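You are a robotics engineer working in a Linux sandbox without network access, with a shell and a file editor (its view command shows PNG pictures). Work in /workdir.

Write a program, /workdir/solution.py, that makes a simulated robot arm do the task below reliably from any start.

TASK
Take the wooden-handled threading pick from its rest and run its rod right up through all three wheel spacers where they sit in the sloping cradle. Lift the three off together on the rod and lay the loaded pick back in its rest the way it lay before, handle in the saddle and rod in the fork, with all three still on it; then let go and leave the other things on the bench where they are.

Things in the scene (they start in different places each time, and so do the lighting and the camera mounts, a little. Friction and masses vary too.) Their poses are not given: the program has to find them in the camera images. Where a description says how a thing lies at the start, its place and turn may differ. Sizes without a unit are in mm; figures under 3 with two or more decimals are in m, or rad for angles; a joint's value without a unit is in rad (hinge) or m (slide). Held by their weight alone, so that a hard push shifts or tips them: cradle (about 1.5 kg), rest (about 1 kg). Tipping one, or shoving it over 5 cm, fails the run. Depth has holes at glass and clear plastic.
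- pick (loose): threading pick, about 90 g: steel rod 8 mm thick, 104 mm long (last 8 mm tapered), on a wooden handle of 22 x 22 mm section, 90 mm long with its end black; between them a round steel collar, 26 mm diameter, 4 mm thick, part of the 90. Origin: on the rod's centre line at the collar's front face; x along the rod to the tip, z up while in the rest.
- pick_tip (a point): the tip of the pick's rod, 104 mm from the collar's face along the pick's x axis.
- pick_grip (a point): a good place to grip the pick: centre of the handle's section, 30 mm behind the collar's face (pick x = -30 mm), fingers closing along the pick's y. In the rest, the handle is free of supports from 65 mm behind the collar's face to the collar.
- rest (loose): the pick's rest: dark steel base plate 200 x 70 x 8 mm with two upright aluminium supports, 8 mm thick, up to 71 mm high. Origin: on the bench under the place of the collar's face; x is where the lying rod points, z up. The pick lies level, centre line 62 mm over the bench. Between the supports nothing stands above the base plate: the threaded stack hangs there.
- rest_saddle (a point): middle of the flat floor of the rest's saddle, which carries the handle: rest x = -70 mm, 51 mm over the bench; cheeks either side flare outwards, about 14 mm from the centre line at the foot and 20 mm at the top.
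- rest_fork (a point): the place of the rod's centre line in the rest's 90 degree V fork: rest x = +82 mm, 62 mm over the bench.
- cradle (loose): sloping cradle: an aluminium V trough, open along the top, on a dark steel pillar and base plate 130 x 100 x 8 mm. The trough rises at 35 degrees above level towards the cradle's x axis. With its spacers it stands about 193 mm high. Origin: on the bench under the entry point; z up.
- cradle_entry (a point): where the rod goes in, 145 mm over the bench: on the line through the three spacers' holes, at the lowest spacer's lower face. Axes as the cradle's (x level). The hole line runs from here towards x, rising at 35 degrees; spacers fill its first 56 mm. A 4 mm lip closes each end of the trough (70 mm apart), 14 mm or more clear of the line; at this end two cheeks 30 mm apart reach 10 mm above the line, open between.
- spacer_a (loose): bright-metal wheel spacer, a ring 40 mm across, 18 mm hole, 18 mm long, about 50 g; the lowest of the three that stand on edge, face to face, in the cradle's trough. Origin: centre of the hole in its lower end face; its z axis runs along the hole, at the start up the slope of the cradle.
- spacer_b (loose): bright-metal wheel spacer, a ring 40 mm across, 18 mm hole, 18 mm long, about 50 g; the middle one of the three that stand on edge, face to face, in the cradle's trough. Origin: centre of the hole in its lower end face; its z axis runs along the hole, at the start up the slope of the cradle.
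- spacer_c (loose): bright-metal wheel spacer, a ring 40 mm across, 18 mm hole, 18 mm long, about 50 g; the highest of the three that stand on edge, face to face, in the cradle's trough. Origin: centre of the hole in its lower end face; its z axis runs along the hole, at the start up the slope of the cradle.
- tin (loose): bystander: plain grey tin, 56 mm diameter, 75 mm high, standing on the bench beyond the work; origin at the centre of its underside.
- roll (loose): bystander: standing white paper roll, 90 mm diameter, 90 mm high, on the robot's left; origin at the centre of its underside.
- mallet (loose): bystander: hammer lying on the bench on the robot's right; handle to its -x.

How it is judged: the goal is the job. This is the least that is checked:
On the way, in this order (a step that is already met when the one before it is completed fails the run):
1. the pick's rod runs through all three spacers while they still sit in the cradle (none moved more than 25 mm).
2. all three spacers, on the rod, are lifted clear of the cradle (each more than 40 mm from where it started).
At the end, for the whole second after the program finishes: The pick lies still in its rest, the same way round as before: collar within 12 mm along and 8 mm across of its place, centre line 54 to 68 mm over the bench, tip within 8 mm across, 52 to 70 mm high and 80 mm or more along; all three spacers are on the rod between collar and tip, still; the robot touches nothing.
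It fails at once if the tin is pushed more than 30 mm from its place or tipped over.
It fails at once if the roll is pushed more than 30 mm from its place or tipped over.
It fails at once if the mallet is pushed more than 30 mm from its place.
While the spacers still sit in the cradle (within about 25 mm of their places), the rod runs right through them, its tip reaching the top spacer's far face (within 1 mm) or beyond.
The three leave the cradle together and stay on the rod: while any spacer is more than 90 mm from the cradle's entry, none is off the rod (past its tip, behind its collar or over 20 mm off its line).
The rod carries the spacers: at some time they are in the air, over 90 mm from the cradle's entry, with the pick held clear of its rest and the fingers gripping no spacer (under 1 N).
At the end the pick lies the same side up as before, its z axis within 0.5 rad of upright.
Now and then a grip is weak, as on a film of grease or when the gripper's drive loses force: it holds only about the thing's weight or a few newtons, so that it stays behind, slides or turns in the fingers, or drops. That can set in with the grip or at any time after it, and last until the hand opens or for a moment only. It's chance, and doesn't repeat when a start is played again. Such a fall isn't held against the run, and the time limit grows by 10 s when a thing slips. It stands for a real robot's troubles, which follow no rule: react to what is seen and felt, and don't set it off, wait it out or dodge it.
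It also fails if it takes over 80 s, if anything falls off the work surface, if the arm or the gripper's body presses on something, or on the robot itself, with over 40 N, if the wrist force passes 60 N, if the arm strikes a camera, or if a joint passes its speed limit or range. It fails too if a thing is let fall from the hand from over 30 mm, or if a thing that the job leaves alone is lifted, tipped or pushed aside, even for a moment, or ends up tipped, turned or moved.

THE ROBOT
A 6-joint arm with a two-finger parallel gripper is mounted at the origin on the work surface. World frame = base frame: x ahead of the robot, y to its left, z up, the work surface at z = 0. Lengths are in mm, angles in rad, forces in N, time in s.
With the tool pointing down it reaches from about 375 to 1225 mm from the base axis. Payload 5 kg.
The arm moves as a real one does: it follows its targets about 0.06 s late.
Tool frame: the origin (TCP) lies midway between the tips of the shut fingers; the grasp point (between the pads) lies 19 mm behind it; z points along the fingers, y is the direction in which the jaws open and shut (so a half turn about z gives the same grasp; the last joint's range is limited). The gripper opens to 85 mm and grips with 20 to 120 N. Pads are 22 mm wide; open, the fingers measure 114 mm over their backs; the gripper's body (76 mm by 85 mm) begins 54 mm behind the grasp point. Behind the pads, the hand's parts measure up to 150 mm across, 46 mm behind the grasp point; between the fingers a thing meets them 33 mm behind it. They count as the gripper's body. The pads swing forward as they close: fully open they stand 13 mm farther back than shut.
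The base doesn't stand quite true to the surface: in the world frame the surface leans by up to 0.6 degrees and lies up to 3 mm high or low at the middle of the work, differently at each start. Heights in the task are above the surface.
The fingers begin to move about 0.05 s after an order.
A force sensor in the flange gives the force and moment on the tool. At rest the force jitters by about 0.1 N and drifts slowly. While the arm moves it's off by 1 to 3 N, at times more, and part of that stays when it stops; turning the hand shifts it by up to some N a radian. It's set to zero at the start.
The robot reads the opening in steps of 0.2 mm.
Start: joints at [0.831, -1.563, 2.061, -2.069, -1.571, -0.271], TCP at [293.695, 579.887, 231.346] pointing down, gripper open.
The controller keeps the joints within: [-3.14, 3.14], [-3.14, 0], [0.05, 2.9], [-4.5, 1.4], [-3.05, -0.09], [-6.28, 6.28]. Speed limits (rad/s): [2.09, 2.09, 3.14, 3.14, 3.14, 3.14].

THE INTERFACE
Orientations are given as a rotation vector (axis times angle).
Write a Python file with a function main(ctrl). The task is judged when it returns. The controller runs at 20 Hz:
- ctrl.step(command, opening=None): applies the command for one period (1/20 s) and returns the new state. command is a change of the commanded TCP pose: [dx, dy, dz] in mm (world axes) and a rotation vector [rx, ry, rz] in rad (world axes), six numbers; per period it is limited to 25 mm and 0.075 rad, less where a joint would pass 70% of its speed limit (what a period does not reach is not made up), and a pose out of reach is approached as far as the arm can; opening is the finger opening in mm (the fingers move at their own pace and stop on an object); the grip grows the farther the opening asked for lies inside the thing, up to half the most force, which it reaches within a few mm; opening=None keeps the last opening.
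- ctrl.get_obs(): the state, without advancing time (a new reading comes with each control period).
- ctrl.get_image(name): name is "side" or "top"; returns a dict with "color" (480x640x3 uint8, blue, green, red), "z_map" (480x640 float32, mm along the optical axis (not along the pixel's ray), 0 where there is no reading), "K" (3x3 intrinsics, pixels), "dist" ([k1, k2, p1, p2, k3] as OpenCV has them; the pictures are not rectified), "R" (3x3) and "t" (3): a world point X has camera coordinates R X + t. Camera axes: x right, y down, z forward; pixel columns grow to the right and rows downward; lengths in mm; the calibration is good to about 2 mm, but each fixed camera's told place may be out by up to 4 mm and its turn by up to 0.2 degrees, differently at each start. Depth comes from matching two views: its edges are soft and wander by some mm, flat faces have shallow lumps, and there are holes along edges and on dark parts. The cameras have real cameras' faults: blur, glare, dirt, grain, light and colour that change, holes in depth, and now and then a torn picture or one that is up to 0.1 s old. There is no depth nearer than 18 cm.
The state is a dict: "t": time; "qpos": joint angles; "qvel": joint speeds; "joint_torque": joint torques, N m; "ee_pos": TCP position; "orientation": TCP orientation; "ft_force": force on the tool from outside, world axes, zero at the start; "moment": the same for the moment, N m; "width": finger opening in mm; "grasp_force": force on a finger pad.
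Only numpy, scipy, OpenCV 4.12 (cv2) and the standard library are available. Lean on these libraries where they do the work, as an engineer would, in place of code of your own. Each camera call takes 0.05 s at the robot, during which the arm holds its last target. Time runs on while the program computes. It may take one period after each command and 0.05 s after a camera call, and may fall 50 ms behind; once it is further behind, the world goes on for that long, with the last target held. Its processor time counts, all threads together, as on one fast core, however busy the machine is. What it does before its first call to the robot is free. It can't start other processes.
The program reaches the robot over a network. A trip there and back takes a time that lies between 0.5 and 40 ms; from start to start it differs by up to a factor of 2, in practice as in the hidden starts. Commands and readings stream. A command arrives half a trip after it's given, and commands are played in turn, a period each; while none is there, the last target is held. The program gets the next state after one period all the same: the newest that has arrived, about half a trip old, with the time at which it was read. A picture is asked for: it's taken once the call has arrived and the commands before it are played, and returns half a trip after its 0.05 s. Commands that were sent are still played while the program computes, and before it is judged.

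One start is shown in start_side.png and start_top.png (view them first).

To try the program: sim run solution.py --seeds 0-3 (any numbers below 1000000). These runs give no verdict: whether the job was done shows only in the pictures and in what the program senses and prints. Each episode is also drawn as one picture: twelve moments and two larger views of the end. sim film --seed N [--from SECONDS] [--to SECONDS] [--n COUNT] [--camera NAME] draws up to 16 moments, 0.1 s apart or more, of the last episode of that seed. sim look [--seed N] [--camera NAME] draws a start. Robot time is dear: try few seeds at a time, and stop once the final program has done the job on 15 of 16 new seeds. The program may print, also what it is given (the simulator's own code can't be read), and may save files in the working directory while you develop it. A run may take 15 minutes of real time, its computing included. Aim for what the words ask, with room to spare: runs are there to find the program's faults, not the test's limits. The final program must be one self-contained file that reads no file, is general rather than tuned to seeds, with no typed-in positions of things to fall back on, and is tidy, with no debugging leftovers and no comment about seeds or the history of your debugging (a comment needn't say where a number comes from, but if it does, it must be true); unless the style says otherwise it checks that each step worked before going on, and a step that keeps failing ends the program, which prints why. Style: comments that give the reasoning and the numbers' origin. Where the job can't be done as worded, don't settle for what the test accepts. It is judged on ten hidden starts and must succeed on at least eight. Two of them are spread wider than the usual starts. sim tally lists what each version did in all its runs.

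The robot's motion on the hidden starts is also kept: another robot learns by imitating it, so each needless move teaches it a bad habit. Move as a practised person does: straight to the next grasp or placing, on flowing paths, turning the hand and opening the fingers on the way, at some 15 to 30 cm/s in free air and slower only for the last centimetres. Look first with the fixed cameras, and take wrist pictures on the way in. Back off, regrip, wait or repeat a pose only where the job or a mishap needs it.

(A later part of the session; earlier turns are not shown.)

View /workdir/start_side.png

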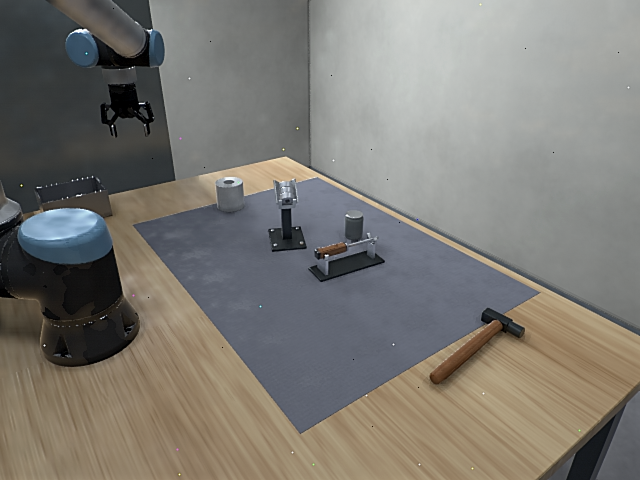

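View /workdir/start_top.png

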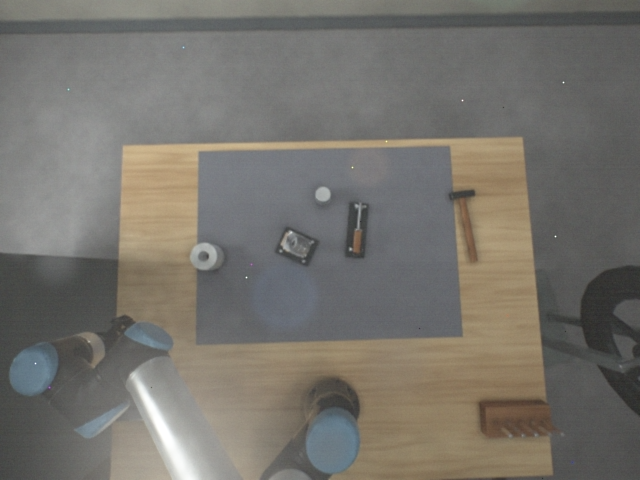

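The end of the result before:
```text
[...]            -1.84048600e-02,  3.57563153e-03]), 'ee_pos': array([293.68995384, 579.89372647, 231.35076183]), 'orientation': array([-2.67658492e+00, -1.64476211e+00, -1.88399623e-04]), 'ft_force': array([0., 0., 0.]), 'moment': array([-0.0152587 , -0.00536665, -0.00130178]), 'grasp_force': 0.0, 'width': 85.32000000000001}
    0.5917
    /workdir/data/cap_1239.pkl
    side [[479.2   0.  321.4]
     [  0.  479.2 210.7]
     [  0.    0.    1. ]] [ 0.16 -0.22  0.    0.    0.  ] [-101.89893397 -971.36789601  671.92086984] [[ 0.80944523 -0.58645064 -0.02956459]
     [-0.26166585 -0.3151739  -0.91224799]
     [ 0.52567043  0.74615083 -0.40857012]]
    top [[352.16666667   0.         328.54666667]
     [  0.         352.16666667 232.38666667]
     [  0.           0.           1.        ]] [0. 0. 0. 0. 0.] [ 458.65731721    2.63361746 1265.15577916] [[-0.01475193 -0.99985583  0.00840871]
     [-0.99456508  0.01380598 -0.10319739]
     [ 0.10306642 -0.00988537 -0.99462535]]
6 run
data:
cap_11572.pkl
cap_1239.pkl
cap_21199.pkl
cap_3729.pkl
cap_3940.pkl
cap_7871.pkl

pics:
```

```bash
cd /workdir; i=0; for n in 7871 11572 21199 3729 3940 1239; do mv data/cap_$n.pkl data/s$i.pkl; i=$((i+1)); done
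cat > v.py <<'E'
import pickle,numpy as np,cv2,sys
def proj(im,X):
    return cv2.projectPoints(np.array(X,float).reshape(-1,3),cv2.Rodrigues(im['R'])[0],im['t'],im['K'],np.array(im['dist'],float))[0].reshape(-1,2)
def cloud(im,z=None):
    z=im['z_map'] if z is None else z
    u,v=np.meshgrid(np.arange(640),np.arange(480))
    n=cv2.undistortPoints(np.stack([u,v],-1).reshape(-1,1,2).astype(float),im['K'],np.array(im['dist'],float)).reshape(480,640,2)
    P=np.dstack([n*z[...,None],z])
    return (P-im['t'])@im['R']
if __name__=='__main__':
  for cam,w,h,s in(('side',200,150,4),('top',160,120,5)):
    rows=[]
    for k in range(6):
        d=pickle.load(open(f'data/s{k}.pkl','rb'));im=d[cam][0]
        c=proj(im,[600,0,70])[0].astype(int)
        sl=np.s_[c[1]-h//2:c[1]+h//2,c[0]-w//2:c[0]+w//2]
        H=cloud(im)[...,2]
        hc=cv2.applyColorMap(np.clip((H+15)*1.2,0,255).astype(np.uint8),cv2.COLORMAP_TURBO);hc[im['z_map']==0]=0
        rows.append(np.hstack([cv2.resize(im['color'][sl],None,fx=s,fy=s,interpolation=cv2.INTER_CUBIC),cv2.resize(hc[sl],None,fx=s,fy=s,interpolation=cv2.INTER_NEAREST)]))
    cv2.imwrite(f'pics/{cam}A.png',np.vstack(rows[:3]));cv2.imwrite(f'pics/{cam}B.png',np.vstack(rows[3:]))
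E
python3 v.py
```

View /workdir/pics/sideA.png

View /workdir/pics/topA.png

View /workdir/pics/sideB.png

View /workdir/pics/topB.png

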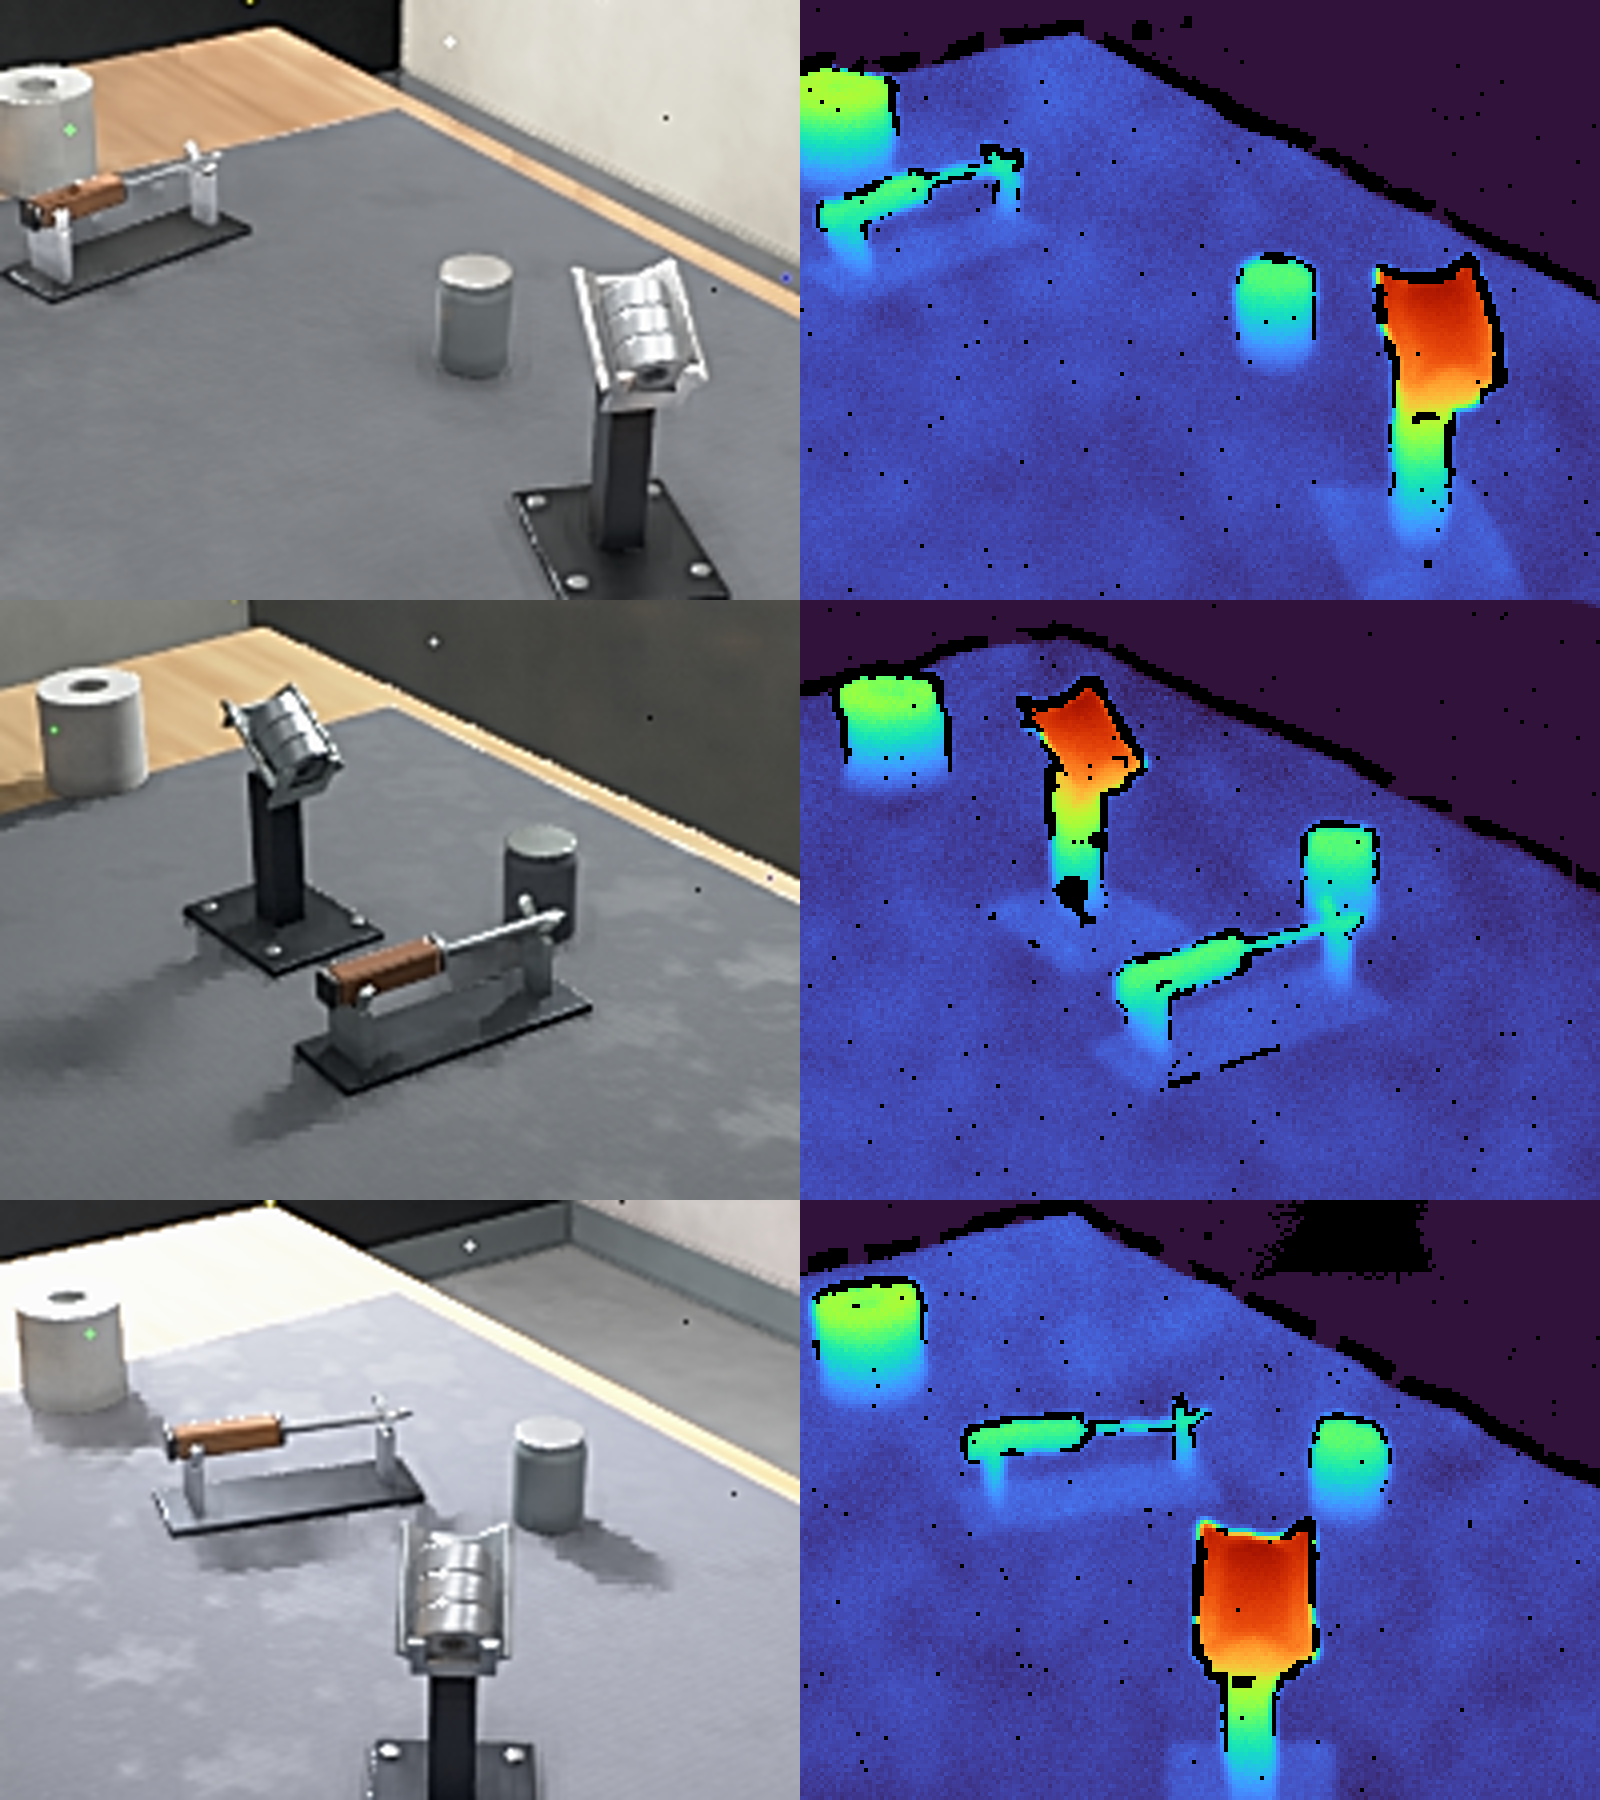

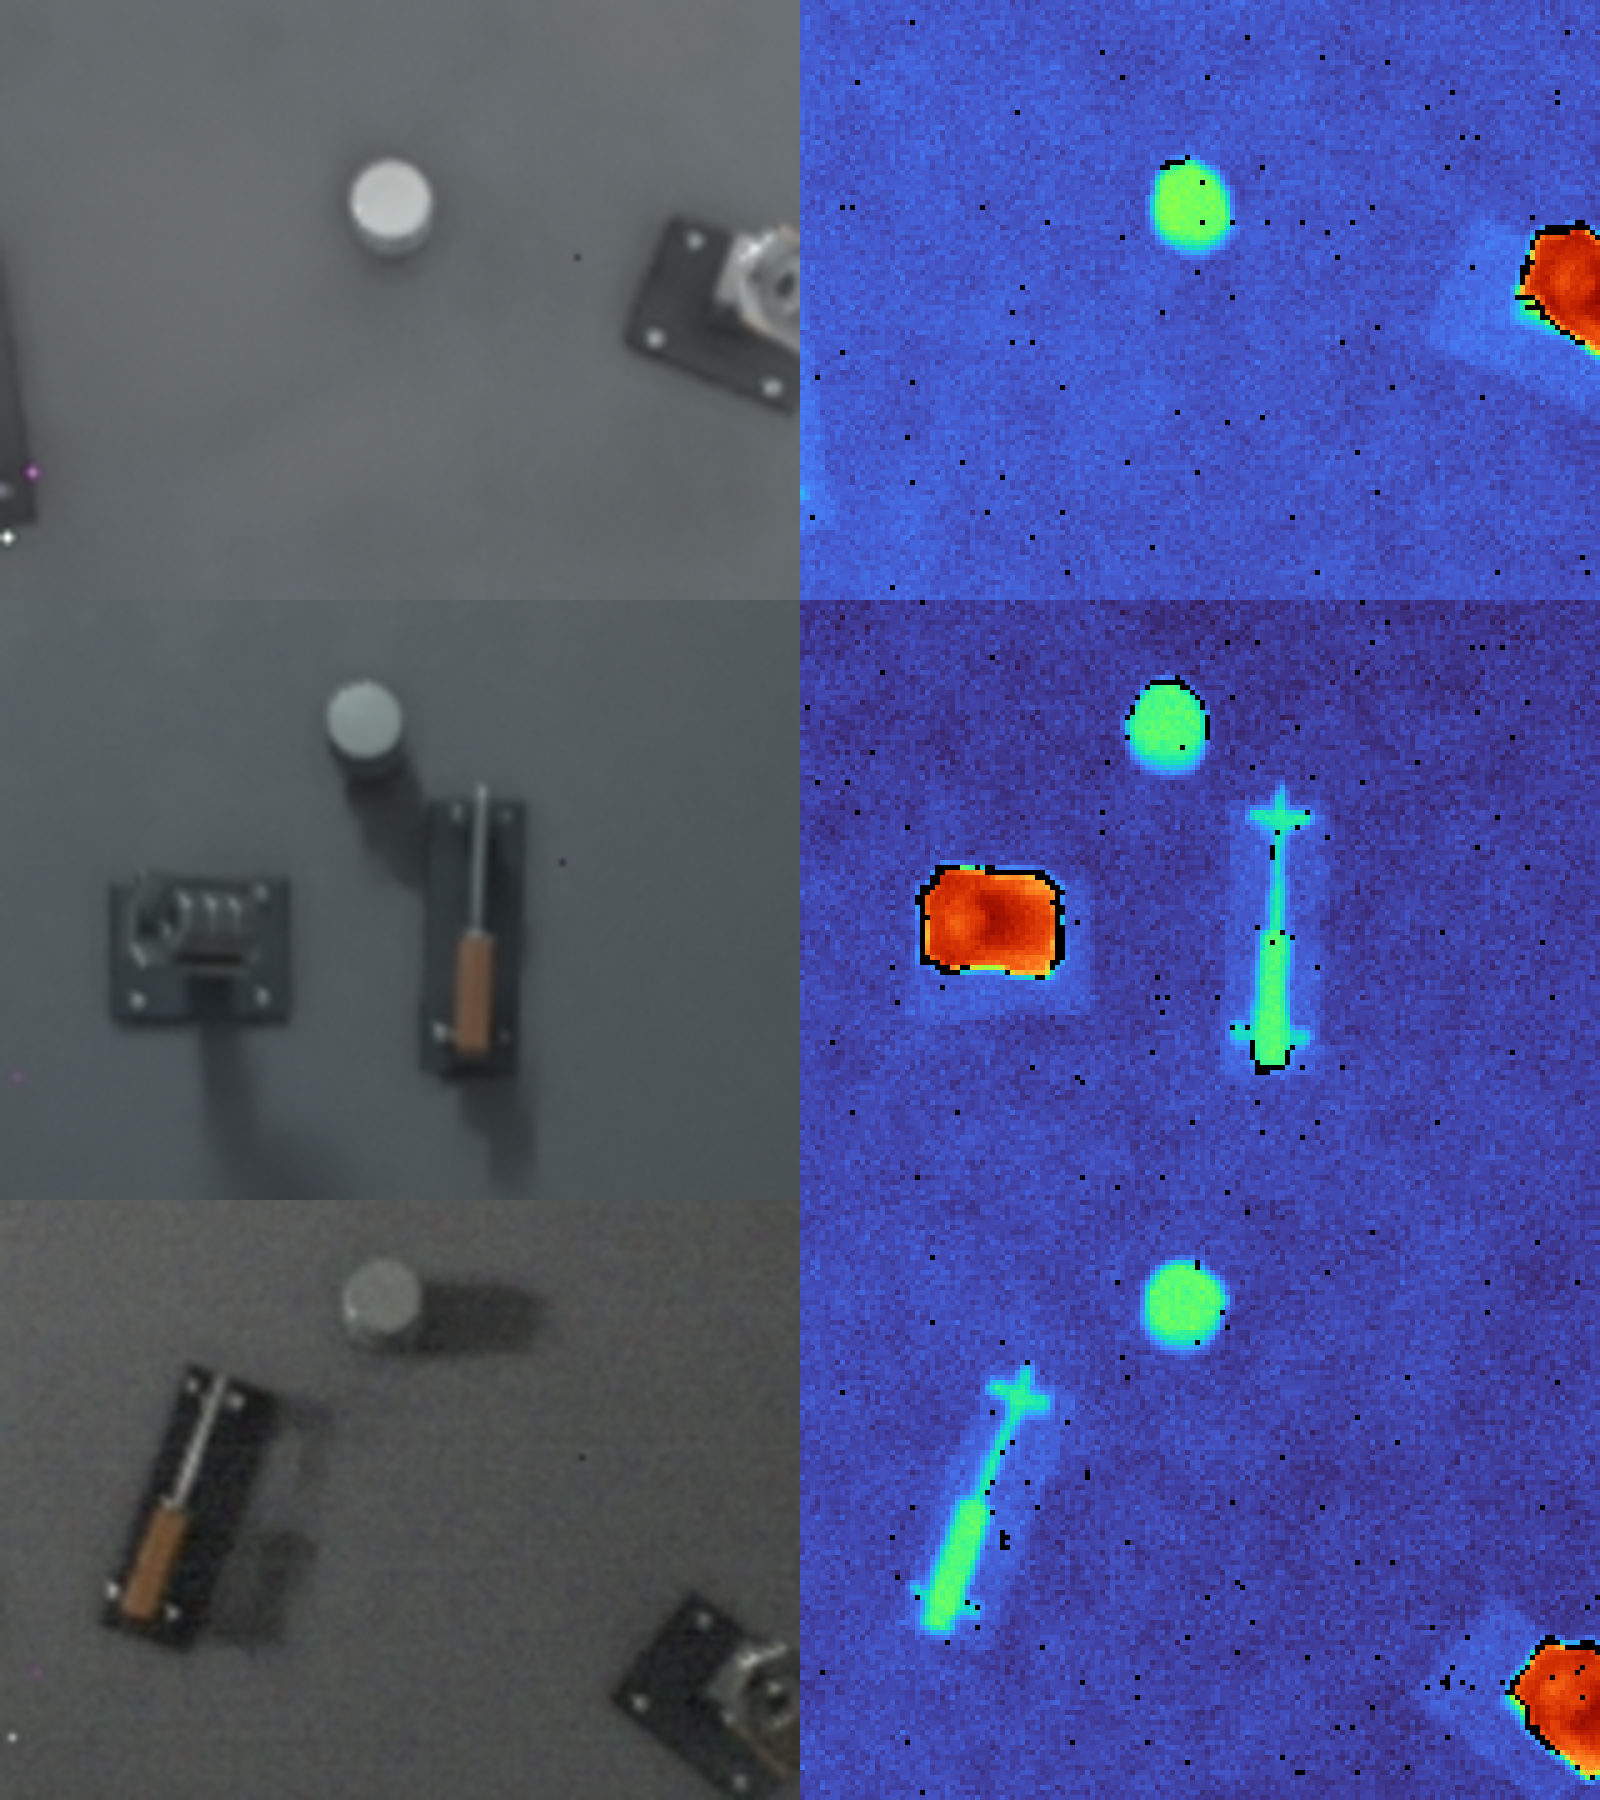

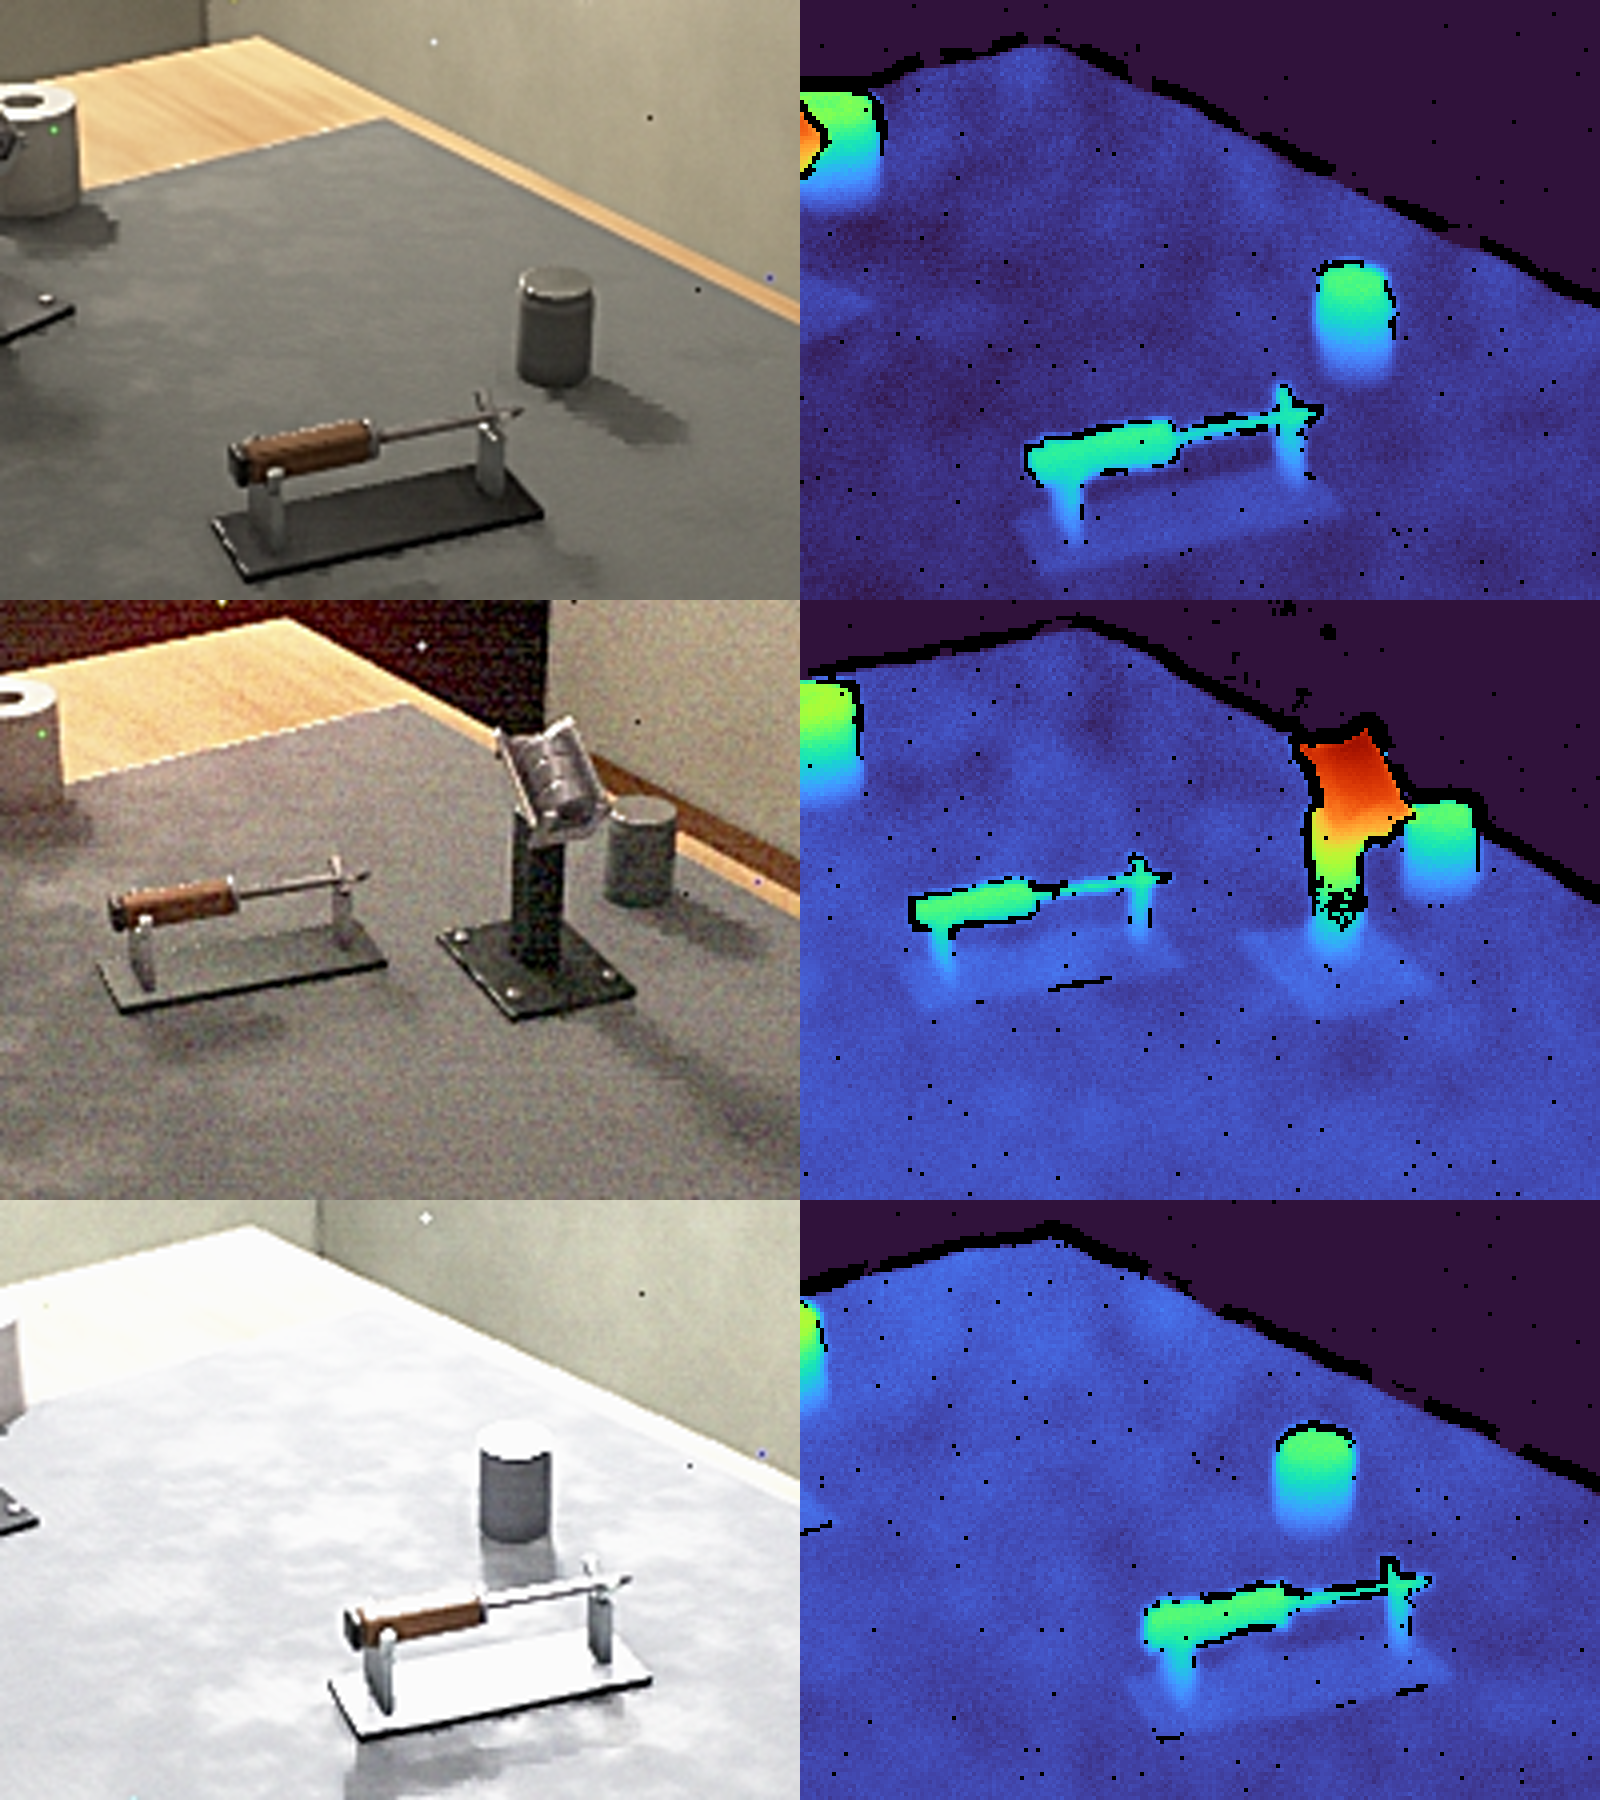

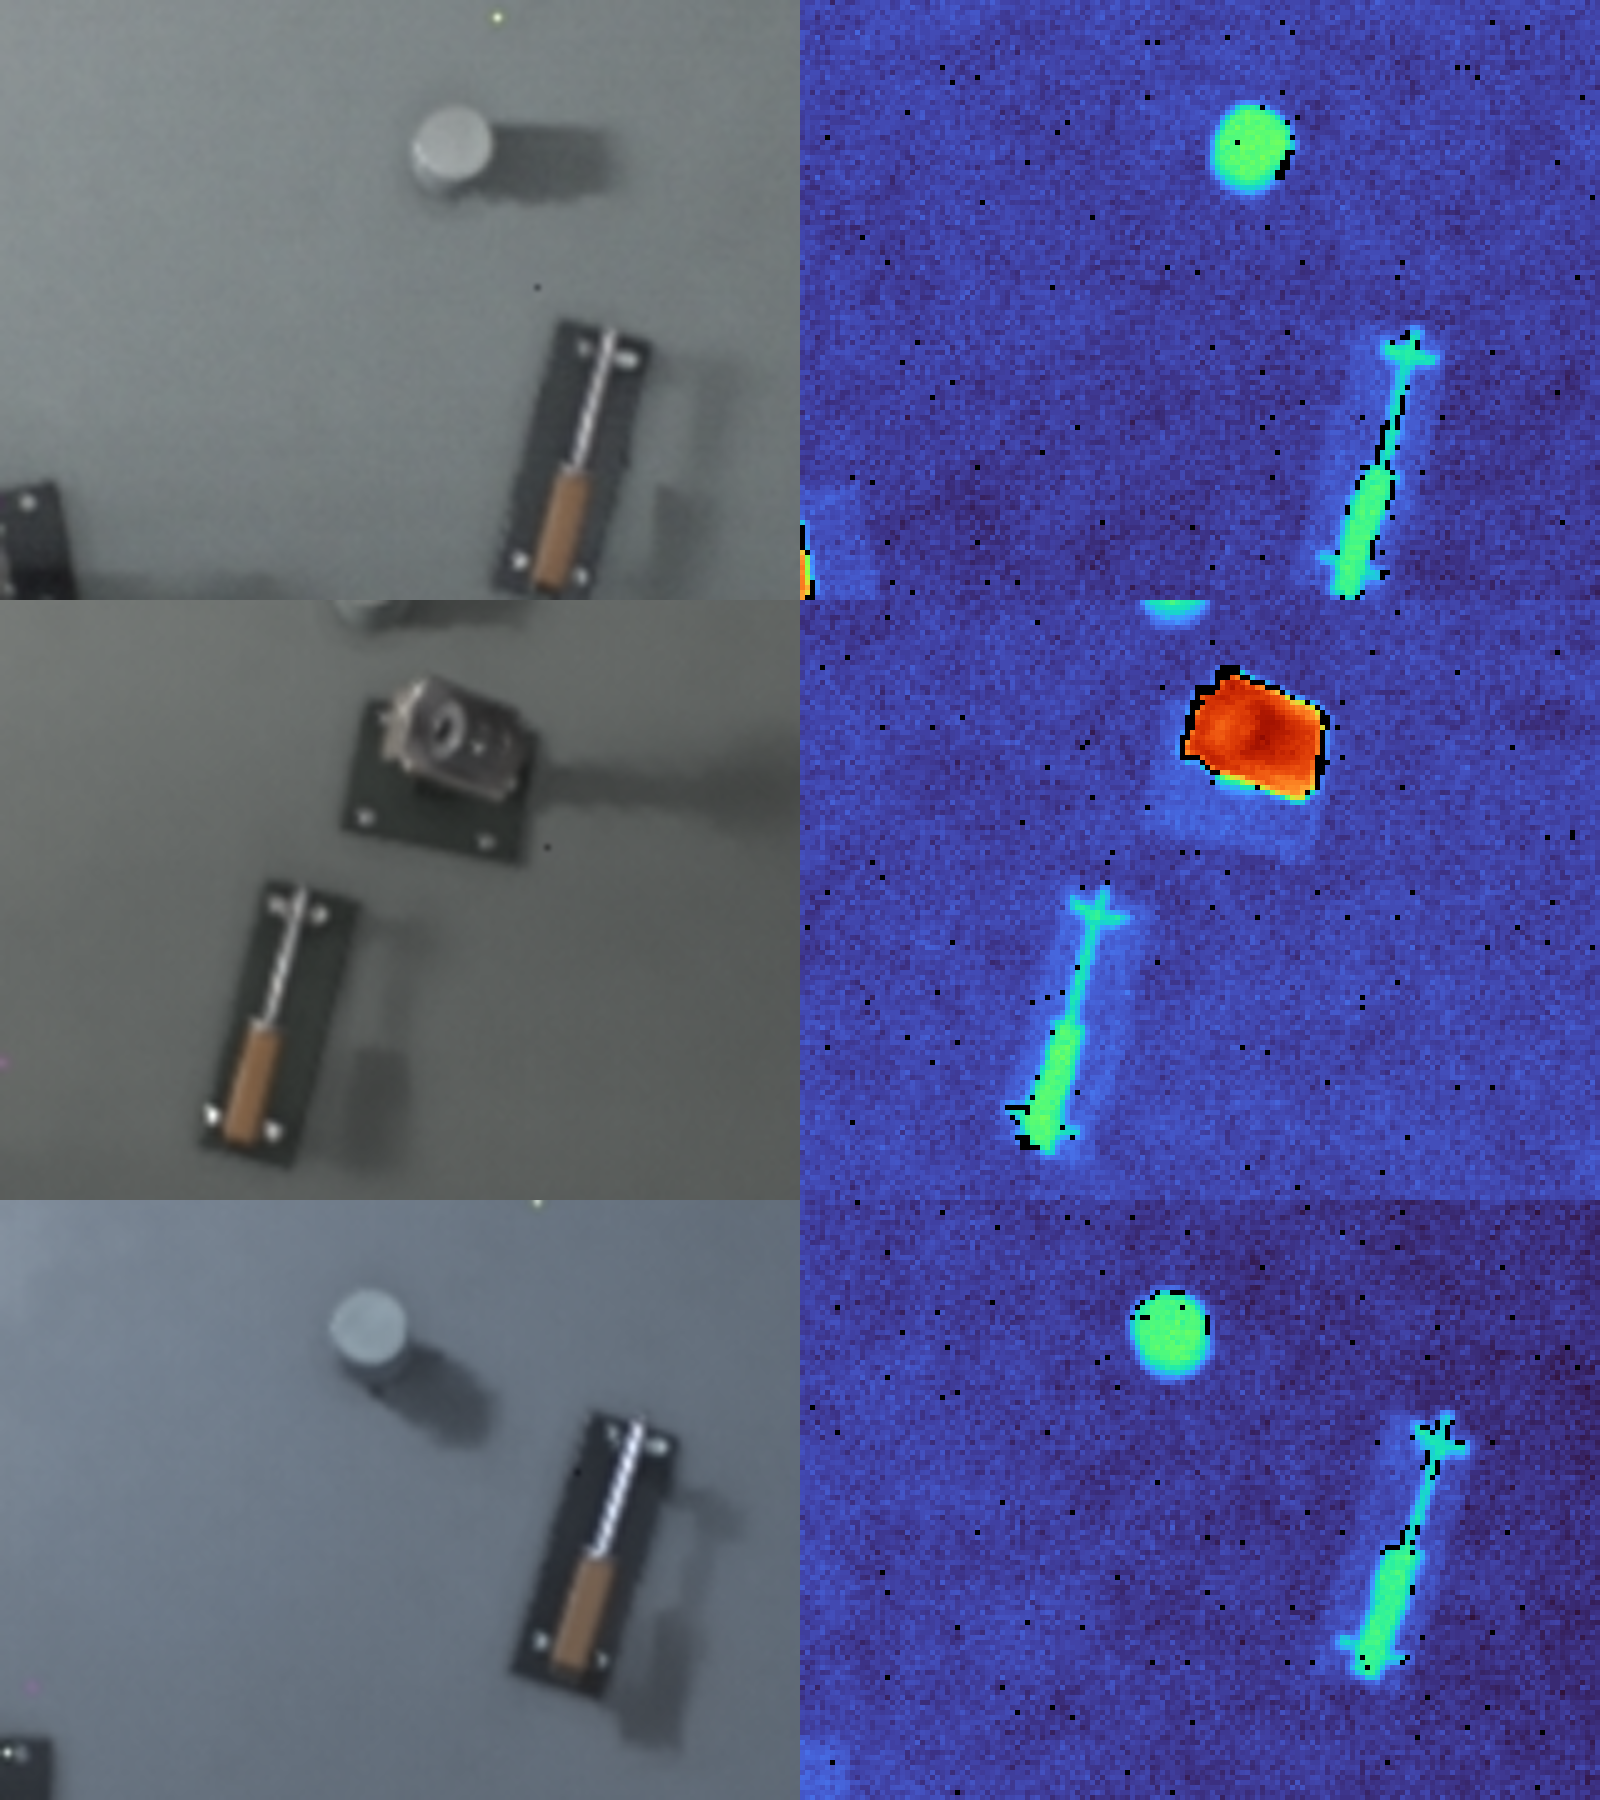

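```bash
cd /workdir; sim look --seed 2; sim look --seed 2 --camera foo; ls -la pics
cat > v2.py <<'E'
from v import *
from scipy import ndimage as ni
for cam,w,h,s in(('side',64,100,8),('top',64,64,8)):
  T=[]
  for k in range(6):
    d=pickle.load(open(f'data/s{k}.pkl','rb'))
    P=cloud(d['top'][0]); m=(P[...,2]>140)&(P[...,2]<205)&(P[...,0]>350)&(np.abs(P[...,1])<450)&(d['top'][0]['z_map']>0)
    l,n=ni.label(m); j=np.argmax(np.bincount(l[m])); c=np.median(P[l==j],0); 
    im=d[cam][0]; col=np.mean([i['color'] for i in d[cam]],0).astype(np.float32)
    u=proj(im,[c[0],c[1],90])[0].astype(int)
    sl=np.s_[u[1]-h//2:u[1]+h//2,u[0]-w//2:u[0]+w//2]
    x=col[sl]; x=(x-x.min())/(x.max()-x.min())
    T.append(cv2.resize(255*x**.7,None,fx=s,fy=s,interpolation=cv2.INTER_CUBIC))
    z=np.array([i['z_map'] for i in d[cam]]); 
    mm=(np.abs(P[...,2])<15)
    Q=cloud(im); mm=(np.abs(Q[...,2])<12)&(Q[...,0]>300)&(Q[...,0]<850)&(np.abs(Q[...,1])<400)&(z>0).all(0)
    A=np.c_[Q[mm][:,:2]-[550,0],np.ones(mm.sum())]; co=np.linalg.lstsq(A,Q[mm][:,2],rcond=None)[0]
    print(cam,k,c.round(),'tstd',z[:,mm].std(0,ddof=1).mean().round(2),'plane',np.degrees(co[:2]).round(2),co[2].round(1),(Q[mm][:,2]-A@co).std().round(2), [round(float(i['color'].mean()),1) for i in d[cam]])
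  cv2.imwrite(f'pics/z{cam}.png',np.vstack([np.hstack(T[:3]),np.hstack(T[3:])]))
E
python3 v2.py
```

View /workdir/pics/zside.png

View /workdir/pics/ztop.png

```text
picture: /workdir/pics/look_1.png
total 8108
drwxr-xr-x 2 agent agent    4096 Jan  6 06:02 .
drwxr-xr-x 4 agent agent    4096 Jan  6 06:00 ..
-rw-r--r-- 1 agent agent  370241 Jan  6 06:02 look_1.png
-rw-r--r-- 1 agent agent 2039262 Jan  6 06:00 sideA.png
-rw-r--r-- 1 agent agent 2333510 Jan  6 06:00 sideB.png
-rw-r--r-- 1 agent agent 1776915 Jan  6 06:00 topA.png
-rw-r--r-- 1 agent agent 1766729 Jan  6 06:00 topB.png
side 0 [ 595. -241.  174.] tstd 2.77 plane [-0.19  0.41] 0.8 2.5 [146.1, 146.1, 146.1, 146.1]
side 1 [581. 135. 169.] tstd 2.69 plane [-0.53 -0.  ] 0.1 2.51 [115.3, 114.2, 115.5, 114.1]
side 2 [ 463. -237.  169.] tstd 2.76 plane [0.2  0.44] 0.3 2.82 [147.4, 147.5, 147.5, 147.5]
side 3 [413. 289. 166.] tstd 2.74 plane [0.46 0.02] -5.4 2.66 [109.4, 109.5, 109.5, 109.5]
side 4 [697. -31. 167.] tstd 2.83 plane [-0.45 -0.01] 2.8 2.33 [101.3, 101.5, 101.7, 100.9]
side 5 [397. 306. 168.] tstd 2.81 plane [0.02 0.57] 1.5 2.38 [187.1, 187.1, 187.0, 186.9]
top 0 [ 595. -241.  174.] tstd 2.35 plane [-0.02  0.36] 5.5 2.66 [113.2, 113.2, 113.2, 113.2]
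top 1 [581. 135. 169.] tstd 2.46 plane [-0.58  0.14] -0.3 3.05 [73.4, 73.4, 73.4, 73.4]
top 2 [ 463. -237.  169.] tstd 2.45 plane [0.16 0.35] -0.1 3.07 [67.5, 66.9, 67.3, 67.3]
top 3 [413. 289. 166.] tstd 2.46 plane [0.47 0.05] -1.8 3.11 [102.1, 102.2, 102.3, 102.2]
top 4 [697. -31. 167.] tstd 2.47 plane [-0.35 -0.03] 0.5 3.07 [77.9, 76.9, 77.2, 77.8]
top 5 [397. 306. 168.] tstd 2.42 plane [-0.16  0.56] -2.9 3.06 [95.1, 95.1, 95.1, 95.1]
refused: cameras: side, top
[ WARN:0@4.437] global loadsave.cpp:1063 imwrite_ Unsupported depth image for selected encoder is fallbacked to CV_8U.
```

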